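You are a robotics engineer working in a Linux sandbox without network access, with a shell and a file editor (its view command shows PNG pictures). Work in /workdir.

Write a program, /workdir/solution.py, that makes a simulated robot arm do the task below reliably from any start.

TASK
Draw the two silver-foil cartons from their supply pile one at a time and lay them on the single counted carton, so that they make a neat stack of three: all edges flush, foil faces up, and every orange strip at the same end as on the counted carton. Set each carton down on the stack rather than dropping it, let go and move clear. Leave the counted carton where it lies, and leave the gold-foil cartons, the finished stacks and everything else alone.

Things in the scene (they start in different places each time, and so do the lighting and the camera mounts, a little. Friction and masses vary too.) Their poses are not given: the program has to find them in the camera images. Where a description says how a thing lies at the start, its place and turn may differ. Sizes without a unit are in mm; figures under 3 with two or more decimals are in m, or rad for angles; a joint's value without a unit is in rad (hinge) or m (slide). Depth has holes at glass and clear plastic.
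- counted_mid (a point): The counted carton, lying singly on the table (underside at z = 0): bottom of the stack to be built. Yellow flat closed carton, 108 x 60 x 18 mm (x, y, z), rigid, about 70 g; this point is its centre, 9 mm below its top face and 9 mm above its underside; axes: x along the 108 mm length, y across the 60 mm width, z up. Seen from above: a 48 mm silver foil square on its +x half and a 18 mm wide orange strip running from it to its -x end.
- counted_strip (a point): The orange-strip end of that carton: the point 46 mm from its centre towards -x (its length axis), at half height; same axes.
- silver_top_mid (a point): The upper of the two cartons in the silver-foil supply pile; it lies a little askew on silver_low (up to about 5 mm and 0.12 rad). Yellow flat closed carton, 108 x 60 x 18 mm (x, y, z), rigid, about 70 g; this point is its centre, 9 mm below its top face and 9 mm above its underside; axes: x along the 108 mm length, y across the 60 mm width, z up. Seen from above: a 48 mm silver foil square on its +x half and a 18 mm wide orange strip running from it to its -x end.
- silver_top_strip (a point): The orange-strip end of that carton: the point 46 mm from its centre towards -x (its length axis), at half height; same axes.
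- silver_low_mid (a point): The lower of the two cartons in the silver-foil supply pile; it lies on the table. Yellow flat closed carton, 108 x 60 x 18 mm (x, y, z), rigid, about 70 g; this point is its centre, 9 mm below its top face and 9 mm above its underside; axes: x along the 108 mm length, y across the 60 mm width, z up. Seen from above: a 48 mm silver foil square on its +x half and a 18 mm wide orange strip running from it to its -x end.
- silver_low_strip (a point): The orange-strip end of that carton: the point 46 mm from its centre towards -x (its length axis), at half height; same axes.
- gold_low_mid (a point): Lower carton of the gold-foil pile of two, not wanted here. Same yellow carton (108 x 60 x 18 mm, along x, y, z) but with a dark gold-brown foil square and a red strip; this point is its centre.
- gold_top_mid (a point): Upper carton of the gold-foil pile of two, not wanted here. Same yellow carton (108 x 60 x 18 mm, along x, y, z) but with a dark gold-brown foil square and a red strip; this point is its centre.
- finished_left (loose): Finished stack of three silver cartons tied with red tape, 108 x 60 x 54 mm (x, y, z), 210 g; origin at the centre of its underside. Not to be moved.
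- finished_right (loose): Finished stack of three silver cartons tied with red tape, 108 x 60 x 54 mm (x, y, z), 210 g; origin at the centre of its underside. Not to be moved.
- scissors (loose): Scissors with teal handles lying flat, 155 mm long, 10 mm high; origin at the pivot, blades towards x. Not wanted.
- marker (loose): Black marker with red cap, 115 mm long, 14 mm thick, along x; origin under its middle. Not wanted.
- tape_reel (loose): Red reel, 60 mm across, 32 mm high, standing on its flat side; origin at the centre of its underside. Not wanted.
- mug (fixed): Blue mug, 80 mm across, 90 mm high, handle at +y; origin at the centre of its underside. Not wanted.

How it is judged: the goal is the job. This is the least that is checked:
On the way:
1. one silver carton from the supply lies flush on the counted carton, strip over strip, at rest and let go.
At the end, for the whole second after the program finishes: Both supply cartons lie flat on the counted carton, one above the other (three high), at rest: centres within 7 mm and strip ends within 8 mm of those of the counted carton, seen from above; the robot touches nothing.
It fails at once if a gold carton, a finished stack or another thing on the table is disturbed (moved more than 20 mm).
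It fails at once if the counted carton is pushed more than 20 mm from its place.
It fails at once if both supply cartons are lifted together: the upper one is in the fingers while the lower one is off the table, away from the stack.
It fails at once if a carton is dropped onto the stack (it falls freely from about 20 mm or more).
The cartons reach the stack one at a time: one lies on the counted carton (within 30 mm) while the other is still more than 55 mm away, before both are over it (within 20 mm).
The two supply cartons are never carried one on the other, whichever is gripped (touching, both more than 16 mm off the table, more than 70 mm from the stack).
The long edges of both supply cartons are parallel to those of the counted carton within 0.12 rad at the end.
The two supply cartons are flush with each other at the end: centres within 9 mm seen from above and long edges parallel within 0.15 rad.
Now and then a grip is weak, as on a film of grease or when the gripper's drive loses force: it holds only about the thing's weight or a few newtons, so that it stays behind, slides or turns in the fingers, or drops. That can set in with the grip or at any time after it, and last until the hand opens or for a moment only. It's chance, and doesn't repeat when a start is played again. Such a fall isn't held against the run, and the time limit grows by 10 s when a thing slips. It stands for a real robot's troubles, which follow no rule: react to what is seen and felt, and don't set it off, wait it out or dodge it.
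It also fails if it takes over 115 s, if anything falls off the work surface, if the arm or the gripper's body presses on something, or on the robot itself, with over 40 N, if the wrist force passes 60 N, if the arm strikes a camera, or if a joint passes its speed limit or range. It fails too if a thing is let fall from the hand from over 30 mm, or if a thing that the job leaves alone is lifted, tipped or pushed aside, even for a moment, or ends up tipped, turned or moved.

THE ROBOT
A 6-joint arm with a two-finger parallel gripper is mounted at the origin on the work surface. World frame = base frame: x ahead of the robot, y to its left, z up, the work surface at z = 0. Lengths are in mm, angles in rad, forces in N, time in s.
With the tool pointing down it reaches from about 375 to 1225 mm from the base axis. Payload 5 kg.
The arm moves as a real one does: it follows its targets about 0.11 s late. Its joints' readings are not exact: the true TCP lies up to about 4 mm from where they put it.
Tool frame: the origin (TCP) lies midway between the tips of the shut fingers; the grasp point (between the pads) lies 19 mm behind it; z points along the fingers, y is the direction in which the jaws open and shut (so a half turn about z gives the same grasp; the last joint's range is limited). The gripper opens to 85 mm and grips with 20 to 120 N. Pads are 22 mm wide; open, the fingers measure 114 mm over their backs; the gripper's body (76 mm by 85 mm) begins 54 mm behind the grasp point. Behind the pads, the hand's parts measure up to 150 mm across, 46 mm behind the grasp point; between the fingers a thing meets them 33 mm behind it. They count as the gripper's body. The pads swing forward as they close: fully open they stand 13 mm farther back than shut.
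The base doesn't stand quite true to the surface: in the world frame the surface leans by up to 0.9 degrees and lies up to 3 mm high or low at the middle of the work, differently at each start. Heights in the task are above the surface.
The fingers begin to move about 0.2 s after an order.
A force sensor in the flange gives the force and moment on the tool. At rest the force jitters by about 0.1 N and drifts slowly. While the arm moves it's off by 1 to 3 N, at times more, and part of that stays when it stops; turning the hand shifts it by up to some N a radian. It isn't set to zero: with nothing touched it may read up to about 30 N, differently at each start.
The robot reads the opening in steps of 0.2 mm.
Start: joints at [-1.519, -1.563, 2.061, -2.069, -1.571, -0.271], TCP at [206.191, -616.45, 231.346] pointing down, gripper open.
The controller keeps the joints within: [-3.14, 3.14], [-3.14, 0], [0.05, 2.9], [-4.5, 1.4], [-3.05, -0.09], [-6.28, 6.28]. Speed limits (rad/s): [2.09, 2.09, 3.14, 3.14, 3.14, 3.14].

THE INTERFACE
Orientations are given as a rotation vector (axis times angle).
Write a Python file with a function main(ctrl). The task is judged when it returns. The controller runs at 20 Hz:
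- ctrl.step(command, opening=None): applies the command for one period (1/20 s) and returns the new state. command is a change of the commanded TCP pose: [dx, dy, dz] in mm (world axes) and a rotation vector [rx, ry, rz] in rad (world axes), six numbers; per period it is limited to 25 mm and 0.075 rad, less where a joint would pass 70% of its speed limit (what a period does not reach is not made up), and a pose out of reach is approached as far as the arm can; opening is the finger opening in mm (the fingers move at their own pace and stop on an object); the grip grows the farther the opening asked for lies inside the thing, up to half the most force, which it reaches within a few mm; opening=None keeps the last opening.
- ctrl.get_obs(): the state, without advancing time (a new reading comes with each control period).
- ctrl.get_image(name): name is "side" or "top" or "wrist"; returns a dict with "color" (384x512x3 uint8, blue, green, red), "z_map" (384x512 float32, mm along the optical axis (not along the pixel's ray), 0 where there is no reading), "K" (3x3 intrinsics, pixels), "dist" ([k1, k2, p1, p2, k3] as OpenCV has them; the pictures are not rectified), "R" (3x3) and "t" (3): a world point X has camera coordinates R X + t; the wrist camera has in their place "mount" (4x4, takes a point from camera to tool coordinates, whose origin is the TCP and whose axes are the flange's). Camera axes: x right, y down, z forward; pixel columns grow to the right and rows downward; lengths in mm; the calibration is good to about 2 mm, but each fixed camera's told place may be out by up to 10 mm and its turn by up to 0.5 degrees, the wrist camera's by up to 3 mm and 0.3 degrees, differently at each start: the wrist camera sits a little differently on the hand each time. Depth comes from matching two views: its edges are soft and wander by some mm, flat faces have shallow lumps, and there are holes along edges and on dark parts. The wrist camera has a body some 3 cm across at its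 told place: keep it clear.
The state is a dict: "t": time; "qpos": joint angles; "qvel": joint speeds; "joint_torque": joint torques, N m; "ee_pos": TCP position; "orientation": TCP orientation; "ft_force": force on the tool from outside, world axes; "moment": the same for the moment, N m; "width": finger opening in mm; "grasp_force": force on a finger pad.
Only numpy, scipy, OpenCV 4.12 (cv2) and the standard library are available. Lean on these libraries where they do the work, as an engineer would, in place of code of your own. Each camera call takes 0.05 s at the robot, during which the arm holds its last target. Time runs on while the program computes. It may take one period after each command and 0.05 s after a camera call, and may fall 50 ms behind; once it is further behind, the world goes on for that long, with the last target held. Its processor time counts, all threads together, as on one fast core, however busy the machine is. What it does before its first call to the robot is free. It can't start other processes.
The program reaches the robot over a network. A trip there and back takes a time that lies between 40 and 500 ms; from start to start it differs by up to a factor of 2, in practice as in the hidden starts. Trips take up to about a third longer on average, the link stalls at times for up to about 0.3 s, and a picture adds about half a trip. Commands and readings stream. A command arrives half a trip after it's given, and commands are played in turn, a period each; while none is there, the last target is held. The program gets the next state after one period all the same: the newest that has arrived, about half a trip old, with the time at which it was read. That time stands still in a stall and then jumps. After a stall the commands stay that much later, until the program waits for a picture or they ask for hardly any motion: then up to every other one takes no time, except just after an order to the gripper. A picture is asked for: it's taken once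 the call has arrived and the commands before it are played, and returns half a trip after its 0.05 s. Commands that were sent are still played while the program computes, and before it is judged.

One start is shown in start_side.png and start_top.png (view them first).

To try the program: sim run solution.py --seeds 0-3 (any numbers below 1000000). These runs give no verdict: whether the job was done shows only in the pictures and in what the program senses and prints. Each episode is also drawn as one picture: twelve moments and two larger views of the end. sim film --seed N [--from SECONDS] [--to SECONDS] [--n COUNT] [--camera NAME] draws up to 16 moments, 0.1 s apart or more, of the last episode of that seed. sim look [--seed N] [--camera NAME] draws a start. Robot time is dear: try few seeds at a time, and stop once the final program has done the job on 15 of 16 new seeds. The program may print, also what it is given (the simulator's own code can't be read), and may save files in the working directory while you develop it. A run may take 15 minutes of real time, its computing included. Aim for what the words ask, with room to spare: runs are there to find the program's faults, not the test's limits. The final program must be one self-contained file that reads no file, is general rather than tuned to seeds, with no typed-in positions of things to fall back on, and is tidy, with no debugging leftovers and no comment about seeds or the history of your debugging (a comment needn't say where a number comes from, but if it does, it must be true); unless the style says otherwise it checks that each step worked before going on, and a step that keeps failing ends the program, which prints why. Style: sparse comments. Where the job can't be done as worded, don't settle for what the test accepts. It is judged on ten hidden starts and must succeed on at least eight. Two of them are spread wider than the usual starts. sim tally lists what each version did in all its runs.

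View /workdir/start_side.png

View /workdir/start_top.png

```bash
cd /workdir; ls -la; sim --help; nproc; python3 -c "import cv2,scipy,numpy;print(cv2.__version__,scipy.__version__,numpy.__version__)"
```

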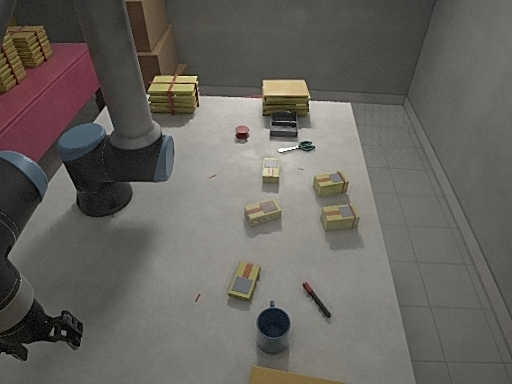

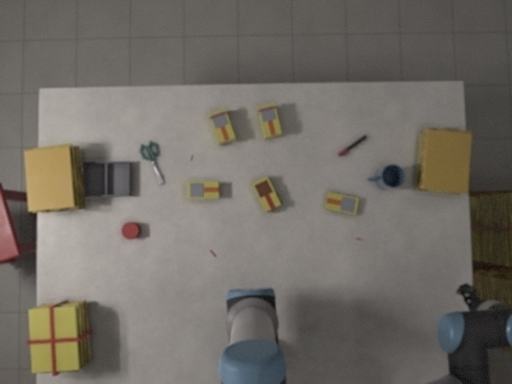

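```text
total 512
drwxr-xr-x  3 agent agent   4096 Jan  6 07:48 .
drwxr-xr-x 23 root  root    4096 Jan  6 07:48 ..
drwxr-xr-x  2 agent agent   4096 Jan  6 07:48 pics
-rw-r--r--  1 agent agent 278957 Jan  1  1970 start_side.png
-rw-r--r--  1 agent agent 226850 Jan  1  1970 start_top.png
usage: sim [-h] {run,look,film,tally} ...

positional arguments:
  {run,look,film,tally}

options:
  -h, --help            show this help message and exit
4
4.12.0 1.16.1 2.3.5
```

```bash
cd /workdir; for c in run look film tally; do sim $c --help; done; ls pics; sim look --seed 1; sim look --seed 2 --camera top; sim look --seed 2 --camera wrist
```

```text
usage: sim run [-h] [--seeds SEEDS] [--film] program

positional arguments:
  program

options:
  -h, --help     show this help message and exit
  --seeds SEEDS
  --film
usage: sim look [-h] [--seed SEED] [--camera CAMERA]

options:
  -h, --help       show this help message and exit
  --seed SEED
  --camera CAMERA
usage: sim film [-h] [--seed SEED] [--from START] [--to STOP] [--n N]
                [--camera CAMERA]

options:
  -h, --help       show this help message and exit
  --seed SEED
  --from START
  --to STOP
  --n N
  --camera CAMERA
usage: sim tally [-h] [program]

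positional arguments:
  program

options:
  -h, --help  show this help message and exit
picture: /workdir/pics/look_1.png
picture: /workdir/pics/look_2.png
picture: /workdir/pics/look_3.png
```

View /workdir/pics/look_1.png

View /workdir/pics/look_2.png

View /workdir/pics/look_3.png

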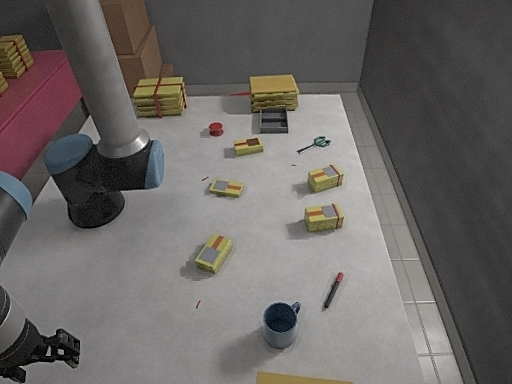

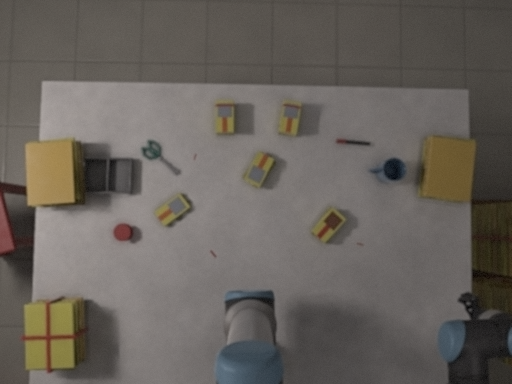

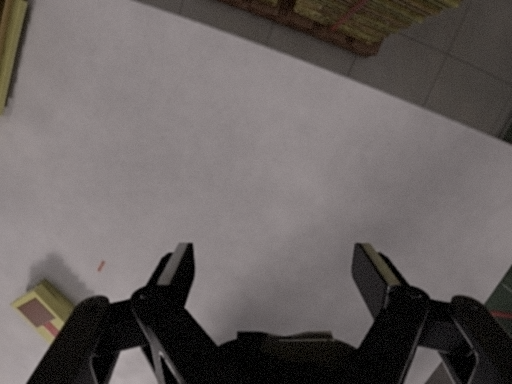

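```bash
cd /workdir; mkdir -p data; cat > probe.py <<'E'
import numpy as np, pickle, time
from scipy.spatial.transform import Rotation as Ro
def main(ctrl):
    out={}
    o=ctrl.get_obs(); print(o)
    for n in ('top','side','wrist'):
        out[n]=ctrl.get_image(n); print(n,{k:v for k,v in out[n].items() if k not in('color','z_map')}, ctrl.get_obs()['t'])
    out['obs']=o
    pickle.dump(out,open('data/p0_%d.pkl'%(time.time()*1000%1e8),'wb'))
E
sim run probe.py --seeds 0-1; ls data
```

```text
seed 0: ran (2.94 s)
  peaks (forces smoothed over 0.04 s; joint_speed as a share of its limit): {'wrist_N': 0.03, 'joint_speed': 0.0}
  printed:
    {'t': 0.0, 'qpos': array([-1.51900197, -1.5633009 ,  2.06120366, -2.0687993 , -1.57079935,
           -0.27100531]), 'qvel': array([ 1.72593723e-03, -1.17716773e-03, -3.52876288e-03, -1.54475728e-03,
           -3.77656990e-03,  7.74421296e-05]), 'joint_torque': array([-2.56342238e-01, -4.14959185e+01, -4.15637157e+01, -4.14900100e+00,
            9.17416507e-04,  9.04033000e-03]), 'ee_pos': array([ 206.18990081, -616.44834877,  231.3443515 ]), 'orientation': array([ 2.54949072e+00, -1.83553762e+00,  9.47616830e-05]), 'ft_force': array([  6.55478923,  12.33183172, -20.63881891]), 'moment': array([ 0.40913787, -0.02347354,  0.11652131]), 'grasp_force': 0.0, 'width': 85.47}
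    top {'K': array([[480.18328528,   0.        , 258.5014737 ],
           [  0.        , 480.18328528, 190.67845714],
           [  0.        ,   0.        ,   1.        ]]), 'dist': array([-0.03223336,  0.        ,  0.        ,  0.        ,  0.        ]), 'R': array([[-0.01020206, -0.99991969, -0.00751852],
           [-0.99793512,  0.01065807, -0.06333951],
           [ 0.06341455,  0.0068568 , -0.99796372]]), 't': array([  -5.31727969,  580.86675664, 1590.33829947])} 0.3833
    side {'K': array([[349.25925364,   0.        , 262.88627917],
           [  0.        , 349.25925364, 194.21311332],
           [  0.        ,   0.        ,   1.        ]]), 'dist': array([-0.07162269,  0.        ,  0.        ,  0.        ,  0.        ]), 'R': array([[ 0.99967894,  0.02515147,  0.00307084],
           [ 0.0195952 , -0.69056315, -0.72300662],
           [-0.01606407,  0.72283466, -0.69083428]]), 't': array([-576.02777649,   18.18899625, 1187.92686916])} 0.9167
    wrist {'K': array([[278.09739205,   0.        , 256.44917094],
           [  0.        , 278.09739205, 186.20140665],
           [  0.        ,   0.        ,   1.        ]]), 'dist': array([-0.05603763,  0.        ,  0.        ,  0.        ,  0.        ]), 'mount': array([[-2.70294974e-04, -9.49198472e-01, -3.14677910e-01,
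             8.05396801e+01],
           [ 9.99999897e-01, -1.41586994e-04, -4.31872668e-04,
            -7.51840467e+00],
           [ 3.65378577e-04, -3.14677994e-01,  9.49198413e-01,
            -1.42061241e+02],
           [ 0.00000000e+00,  0.00000000e+00,  0.00000000e+00,
             1.00000000e+00]])} 1.4833
seed 1: ran (2.75 s)
  peaks (forces smoothed over 0.04 s; joint_speed as a share of its limit): {'wrist_N': 0.03, 'joint_speed': 0.0}
  printed:
    {'t': 0.0, 'qpos': array([-1.51899959, -1.56329864,  2.0612003 , -2.06880166, -1.57079875,
           -0.27099909]), 'qvel': array([-0.0007134 ,  0.00071418, -0.00316472, -0.00083033,  0.00392257,
            0.00345006]), 'joint_torque': array([ 5.68044237e-01, -4.21586011e+01, -4.13602654e+01, -4.12825307e+00,
            5.18426940e-02,  2.11094362e-02]), 'ee_pos': array([ 206.19168112, -616.45053118,  231.34530771]), 'orientation': array([ 2.54948531e+00, -1.83554116e+00,  9.88928322e-05]), 'ft_force': array([  1.76279407, -11.94628676,  -5.32712473]), 'moment': array([ 0.03270289, -0.00208633,  0.02434544]), 'grasp_force': 0.0, 'width': 85.47}
    top {'K': array([[480.18328528,   0.        , 258.5014737 ],
           [  0.        , 480.18328528, 190.67845714],
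           [  0.        ,   0.        ,   1.        ]]), 'dist': array([-0.03223336,  0.        ,  0.        ,  0.        ,  0.        ]), 'R': array([[-0.02008679, -0.9997863 , -0.00488535],
           [-0.99807874,  0.02033846, -0.05852501],
           [ 0.05861186,  0.00370039, -0.99827399]]), 't': array([  22.15531302,  571.25264555, 1609.55593503])} 0.3417
    side {'K': array([[349.25925364,   0.        , 262.88627917],
           [  0.        , 349.25925364, 194.21311332],
           [  0.        ,   0.        ,   1.        ]]), 'dist': array([-0.07162269,  0.        ,  0.        ,  0.        ,  0.        ]), 'R': array([[ 0.99940426, -0.00122529, -0.03449096],
           [-0.02524063, -0.70752914, -0.70623326],
           [-0.02353802,  0.7066831 , -0.70713857]]), 't': array([-575.79884285,   45.90664206, 1191.16987282])} 0.7917
    wrist {'K': array([[278.09739205,   0.        , 256.44917094],
           [  0.        , 278.09739205, 186.20140665],
           [  0.        ,   0.        ,   1.        ]]), 'dist': array([-0.05603763,  0.        ,  0.        ,  0.        ,  0.        ]), 'mount': array([[-2.70294974e-04, -9.49198472e-01, -3.14677910e-01,
             8.05396347e+01],
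           [ 9.99999897e-01, -1.41586994e-04, -4.31872668e-04,
            -7.52005990e+00],
           [ 3.65378577e-04, -3.14677994e-01,  9.49198413e-01,
            -1.42058139e+02],
           [ 0.00000000e+00,  0.00000000e+00,  0.00000000e+00,
             1.00000000e+00]])} 1.3167
2 run
p0_21781279.pkl
p0_21781682.pkl
```

```bash
cd /workdir; cat > v.py <<'E'
import pickle,glob,cv2,numpy as np
from scipy.spatial.transform import Rotation as Ro
def cloud(im,R,t):
    h,w=im['z_map'].shape
    uv=np.stack(np.meshgrid(np.arange(w),np.arange(h)),-1).astype(np.float32).reshape(-1,1,2)
    n=cv2.undistortPoints(uv,im['K'],im['dist']).reshape(h,w,2)
    P=np.dstack([n,np.ones((h,w))])*im['z_map'][...,None]
    return (P-t)@R
if __name__=='__main__':
  rows=[]
  for f in sorted(glob.glob('data/p0*')):
    d=pickle.load(open(f,'rb'))
    im=d['top'];P=cloud(im,im['R'],im['t'])
    z=P[...,2]; z[im['z_map']==0]=-20
    c=cv2.applyColorMap(np.clip((z+20)*3,0,255).astype(np.uint8),cv2.COLORMAP_TURBO)
    rows.append(np.hstack([cv2.resize(a[80:260,130:400],None,fx=3,fy=3,interpolation=cv2.INTER_CUBIC) for a in (im['color'],c)]))
  cv2.imwrite('o.png',np.vstack(rows))
E
python3 v.py
```

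View /workdir/o.png

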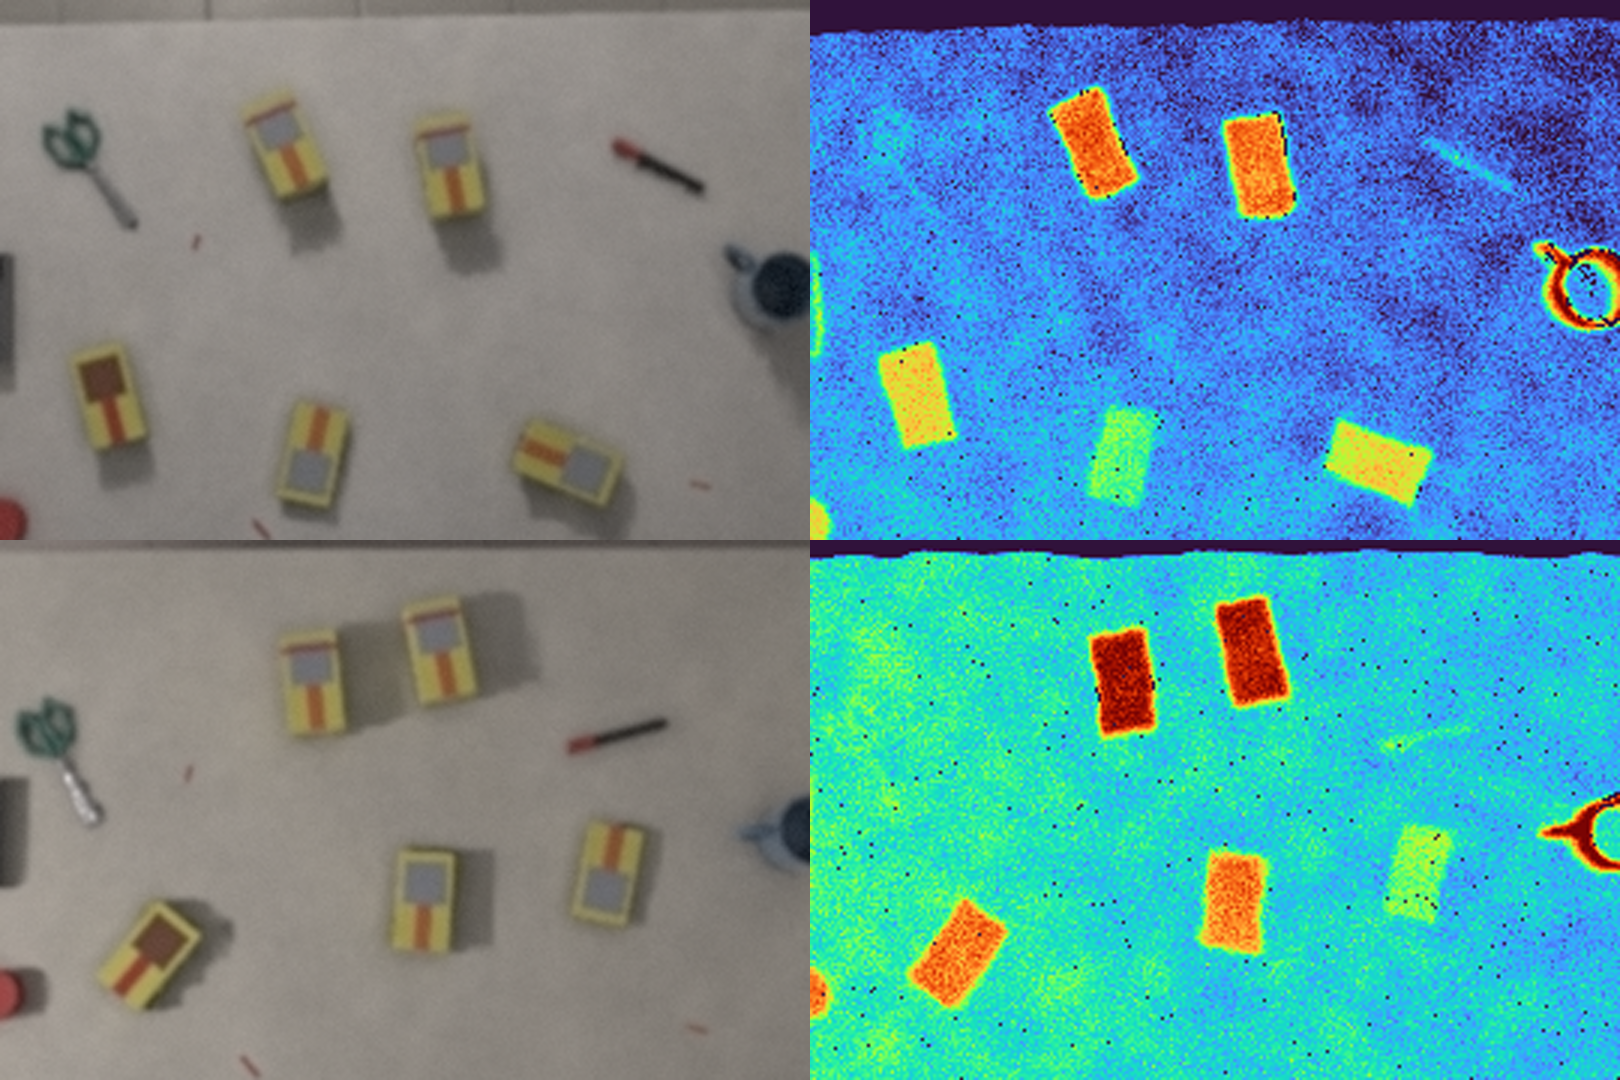

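```bash
cd /workdir; cat > probe.py <<'E'
import numpy as np, pickle, time, cv2
from scipy.spatial.transform import Rotation as Ro
def cloud(im,R,t):
    h,w=im['z_map'].shape
    uv=np.stack(np.meshgrid(np.arange(w),np.arange(h)),-1).astype(np.float32).reshape(-1,1,2)
    n=cv2.undistortPoints(uv,im['K'],im['dist']).reshape(h,w,2)
    P=np.dstack([n,np.ones((h,w))])*im['z_map'][...,None]
    return (P-t)@R
def plane(P):
    k=np.abs(P[:,2])<25
    for th in (10,6,5):
        c=np.linalg.lstsq(np.c_[P[k,:2],np.ones(k.sum())],P[k,2],rcond=None)[0]
        k=np.abs(P[:,:2]@c[:2]+c[2]-P[:,2])<th
    return c
def main(ctrl):
    out={};log=[]
    o=ctrl.get_obs(); cur=[o['ee_pos'].copy(),Ro.from_rotvec(o['orientation'])]
    def step(c,op=None):
        o=ctrl.step(c,op); log.append((cur[0].copy(),o)); return o
    def move(p,R,v=250,op=None):
        d=np.array(p)-cur[0]; r=(R*cur[1].inv()).as_rotvec()
        n=int(max(np.linalg.norm(d)/v,np.linalg.norm(r)/0.85,0.3)*20)+1
        s=np.diff((1-np.cos(np.linspace(0,np.pi,n+1)))/2)
        for a in s:
            cur[0]=cur[0]+a*d
            step(np.r_[d*a,r*a],op)
        cur[1]=R
    def wait(n,op=None):
        for i in range(n): o=step(np.zeros(6),op)
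        return o
    def snap(n):
        wait(12); im=ctrl.get_image('wrist'); o=wait(1); im['obs']=o; out[n]=im
        print(n,round(o['t'],2),(o['ee_pos']-cur[0]).round(2),(Ro.from_rotvec(o['orientation'])*cur[1].inv()).as_rotvec().round(4),o['width'],o['grasp_force'],o['ft_force'].round(1))
    im=out['top']=ctrl.get_image('top'); P=cloud(im,im['R'],im['t']); ok=im['z_map']>0
    c=plane(P[::4,::4][ok[::4,::4]]); H=P[...,2]-P[...,:2]@c[:2]-c[2]; H[~ok]=0
    H=cv2.medianBlur(H.astype(np.float32),3)
    n,l,st,_=cv2.connectedComponentsWithStats(((H>10)&(H<70)).astype(np.uint8))
    found={}
    B,G,Rr=im['color'].astype(float).transpose(2,0,1)
    for i in range(1,n):
        m=(l==i)&ok
        if not 400<m.sum()<950: continue
        q=P[m][:,:2]; mu=q.mean(0); w,V=np.linalg.eigh(np.cov(q.T)); ax=V[:,1]
        if not (25<w[1]**.5<40 and 14<w[0]**.5<24): continue
        a=(q-mu)@ax; b=(q-mu)@V[:,0]; sat=((Rr-B)/(Rr+B))[m]
        s1=sat[(abs(a-25)<14)&(abs(b)<14)].mean(); s2=sat[(abs(a+25)<14)&(abs(b)<14)].mean()
        if s2<s1: ax=-ax
        h=np.median(H[m]); print(mu,h,s1,s2)
        if min(s1,s2)<0.12: found[int(round(h/18))]=(mu,np.arctan2(ax[1],ax[0]))
    def Rd(y): return Ro.from_euler('z',y)*Ro.from_euler('x',np.pi)
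    for k in (1,2):
        mu,y=found[k]
        move([*mu,200],Rd(y)); snap('%d_200'%k)
        move([*mu,120],Rd(y)); snap('%d_120'%k)
        move([*mu,18*k+45],Rd(y)); snap('%d_45'%k)
        if k==1: move([*mu,150],Rd(y))
    im=out['2_45']; o=im['obs']; T=np.eye(4); T[:3,:3]=Ro.from_rotvec(o['orientation']).as_matrix(); T[:3,3]=o['ee_pos']; T=np.linalg.inv(T@im['mount'])
    P=cloud(im,T[:3,:3],T[:3,3]); ok=im['z_map']>0
    near=ok&(np.linalg.norm(P[...,:2]-mu,axis=2)<15); zt=np.median(P[near][:,2])
    m=ok&(abs(P[...,2]-zt)<6)&(np.linalg.norm(P[...,:2]-mu,axis=2)<80)
    rect=cv2.minAreaRect(P[m][:,:2].astype(np.float32)); print(zt,rect,mu)
    mu=np.array(rect[0])
    move([*mu,zt+20],Rd(y)); move([*mu,zt-17],Rd(y),60); snap('pre')
    wait(20,50); snap('grip')
    move([*mu,zt+3],Rd(y),60); snap('lift')
    move([*mu,zt-15],Rd(y),60); wait(15)
    f0=wait(1)['ft_force']
    for i in range(14):
        move(cur[0]-[0,0,.5],Rd(y)); o=wait(12); print(cur[0][2].round(2),o['ee_pos'][2].round(2),(o['ft_force']-f0).round(1))
        if (o['ft_force']-f0)[2]>18: break
    snap('press')
    wait(20,85); move([*mu,zt+45],Rd(y),100); snap('after')
    out['log']=log
    pickle.dump(out,open('data/p1_%d.pkl'%(time.time()*1000%1e8),'wb'))
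E
sim run probe.py --seeds 2; ls data
```

```text
seed 2: ran (42.0 s)
  peaks (forces smoothed over 0.04 s; joint_speed as a share of its limit): {'wrist_N': 3.1, 'joint_speed': 0.48}
  printed:
    [833.66619772 108.76700041] 52.816624 0.38813360879611086 0.05972271839623381
    [ 835.41099662 -111.84696382] 51.23941 0.39039508472661544 0.046465109602390794
    [660.66024626  -9.00657617] 33.457355 -0.009159391931328725 0.3971845917836753
    [517.27884006 282.70908045] 17.299099 0.3781026571767715 -0.008572160083550781
    [ 476.38052653 -245.11165023] 35.942417 0.40838575361565255 0.3209706572396209
    1_200 5.3 [-0.  0.  0.] [-0.  0.  0.] 85.47 0.0 [ -0.2  -4.3 -17.4]
    1_120 6.81 [-0. -0.  0.] [-0.  0. -0.] 85.47 0.0 [  0.1  -4.8 -17.5]
    1_45 8.32 [-0. -0.  0.] [-0. -0. -0.] 85.47 0.0 [ -0.3  -4.2 -17.8]
    2_200 13.13 [-0. -0.  0.] [ 0.  0. -0.] 85.47 0.0 [ -3.3  -4.2 -17.9]
    2_120 14.64 [-0. -0. -0.] [0. 0. 0.] 85.47 0.0 [ -3.   -3.9 -17.8]
    2_45 16.12 [-0. -0. -0.] [ 0.  0. -0.] 85.47 0.0 [ -3.1  -4.1 -16.6]
    160.8899863340057 ((660.131103515625, -9.396583557128906), (157.86376953125, 32.81928253173828), 55.598609924316406) [660.66024626  -9.00657617]
    pre 18.32 [-0. -0.  0.] [-0.  0. -0.] 85.47 0.0 [ -2.9  -4.2 -17.5]
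    grip 20.46 [-0. -0. -0.] [ 0.  0. -0.] 49.95 0.0 [ -3.1  -4.  -17.4]
    lift 21.98 [-0. -0.  0.] [0. 0. 0.] 49.95 0.0 [ -2.9  -4.3 -18.3]
    145.39 145.39 [-0.  -0.2  0.4]
    144.89 144.89 [-0.1 -0.2  0.3]
    144.39 144.39 [ 0.  -0.5  0.1]
    143.89 143.89 [-0.2 -1.1 -0. ]
    143.39 143.39 [ 0.  -0.8  0. ]
    142.89 142.89 [ 0.5 -0.9 -0. ]
    142.39 142.39 [-0.  -0.6  0. ]
    141.89 141.89 [-0.4 -0.5 -0.2]
    141.39 141.39 [ 0.4 -0.2 -0.4]
    140.89 140.89 [-0.  -0.3 -0.2]
    140.39 140.39 [-0.2 -0.2 -0.4]
    139.89 139.89 [ 0.2 -0.2 -0.6]
    139.39 139.39 [ 0.3 -0.3 -0.7]
    138.89 138.89 [-0.   0.  -0.6]
    press 37.53 [-0. -0. -0.] [ 0.  0. -0.] 49.95 0.0 [ -3.3  -4.2 -17.6]
    after 40.38 [-0. -0.  0.] [ 0.  0. -0.] 85.02600000000001 0.0 [ -3.3  -4.2 -18.2]
seed 2 drawn, picture: /workdir/pics/film_3_2.png
1 run
p0_21781279.pkl
p0_21781682.pkl
p1_21887685.pkl
```

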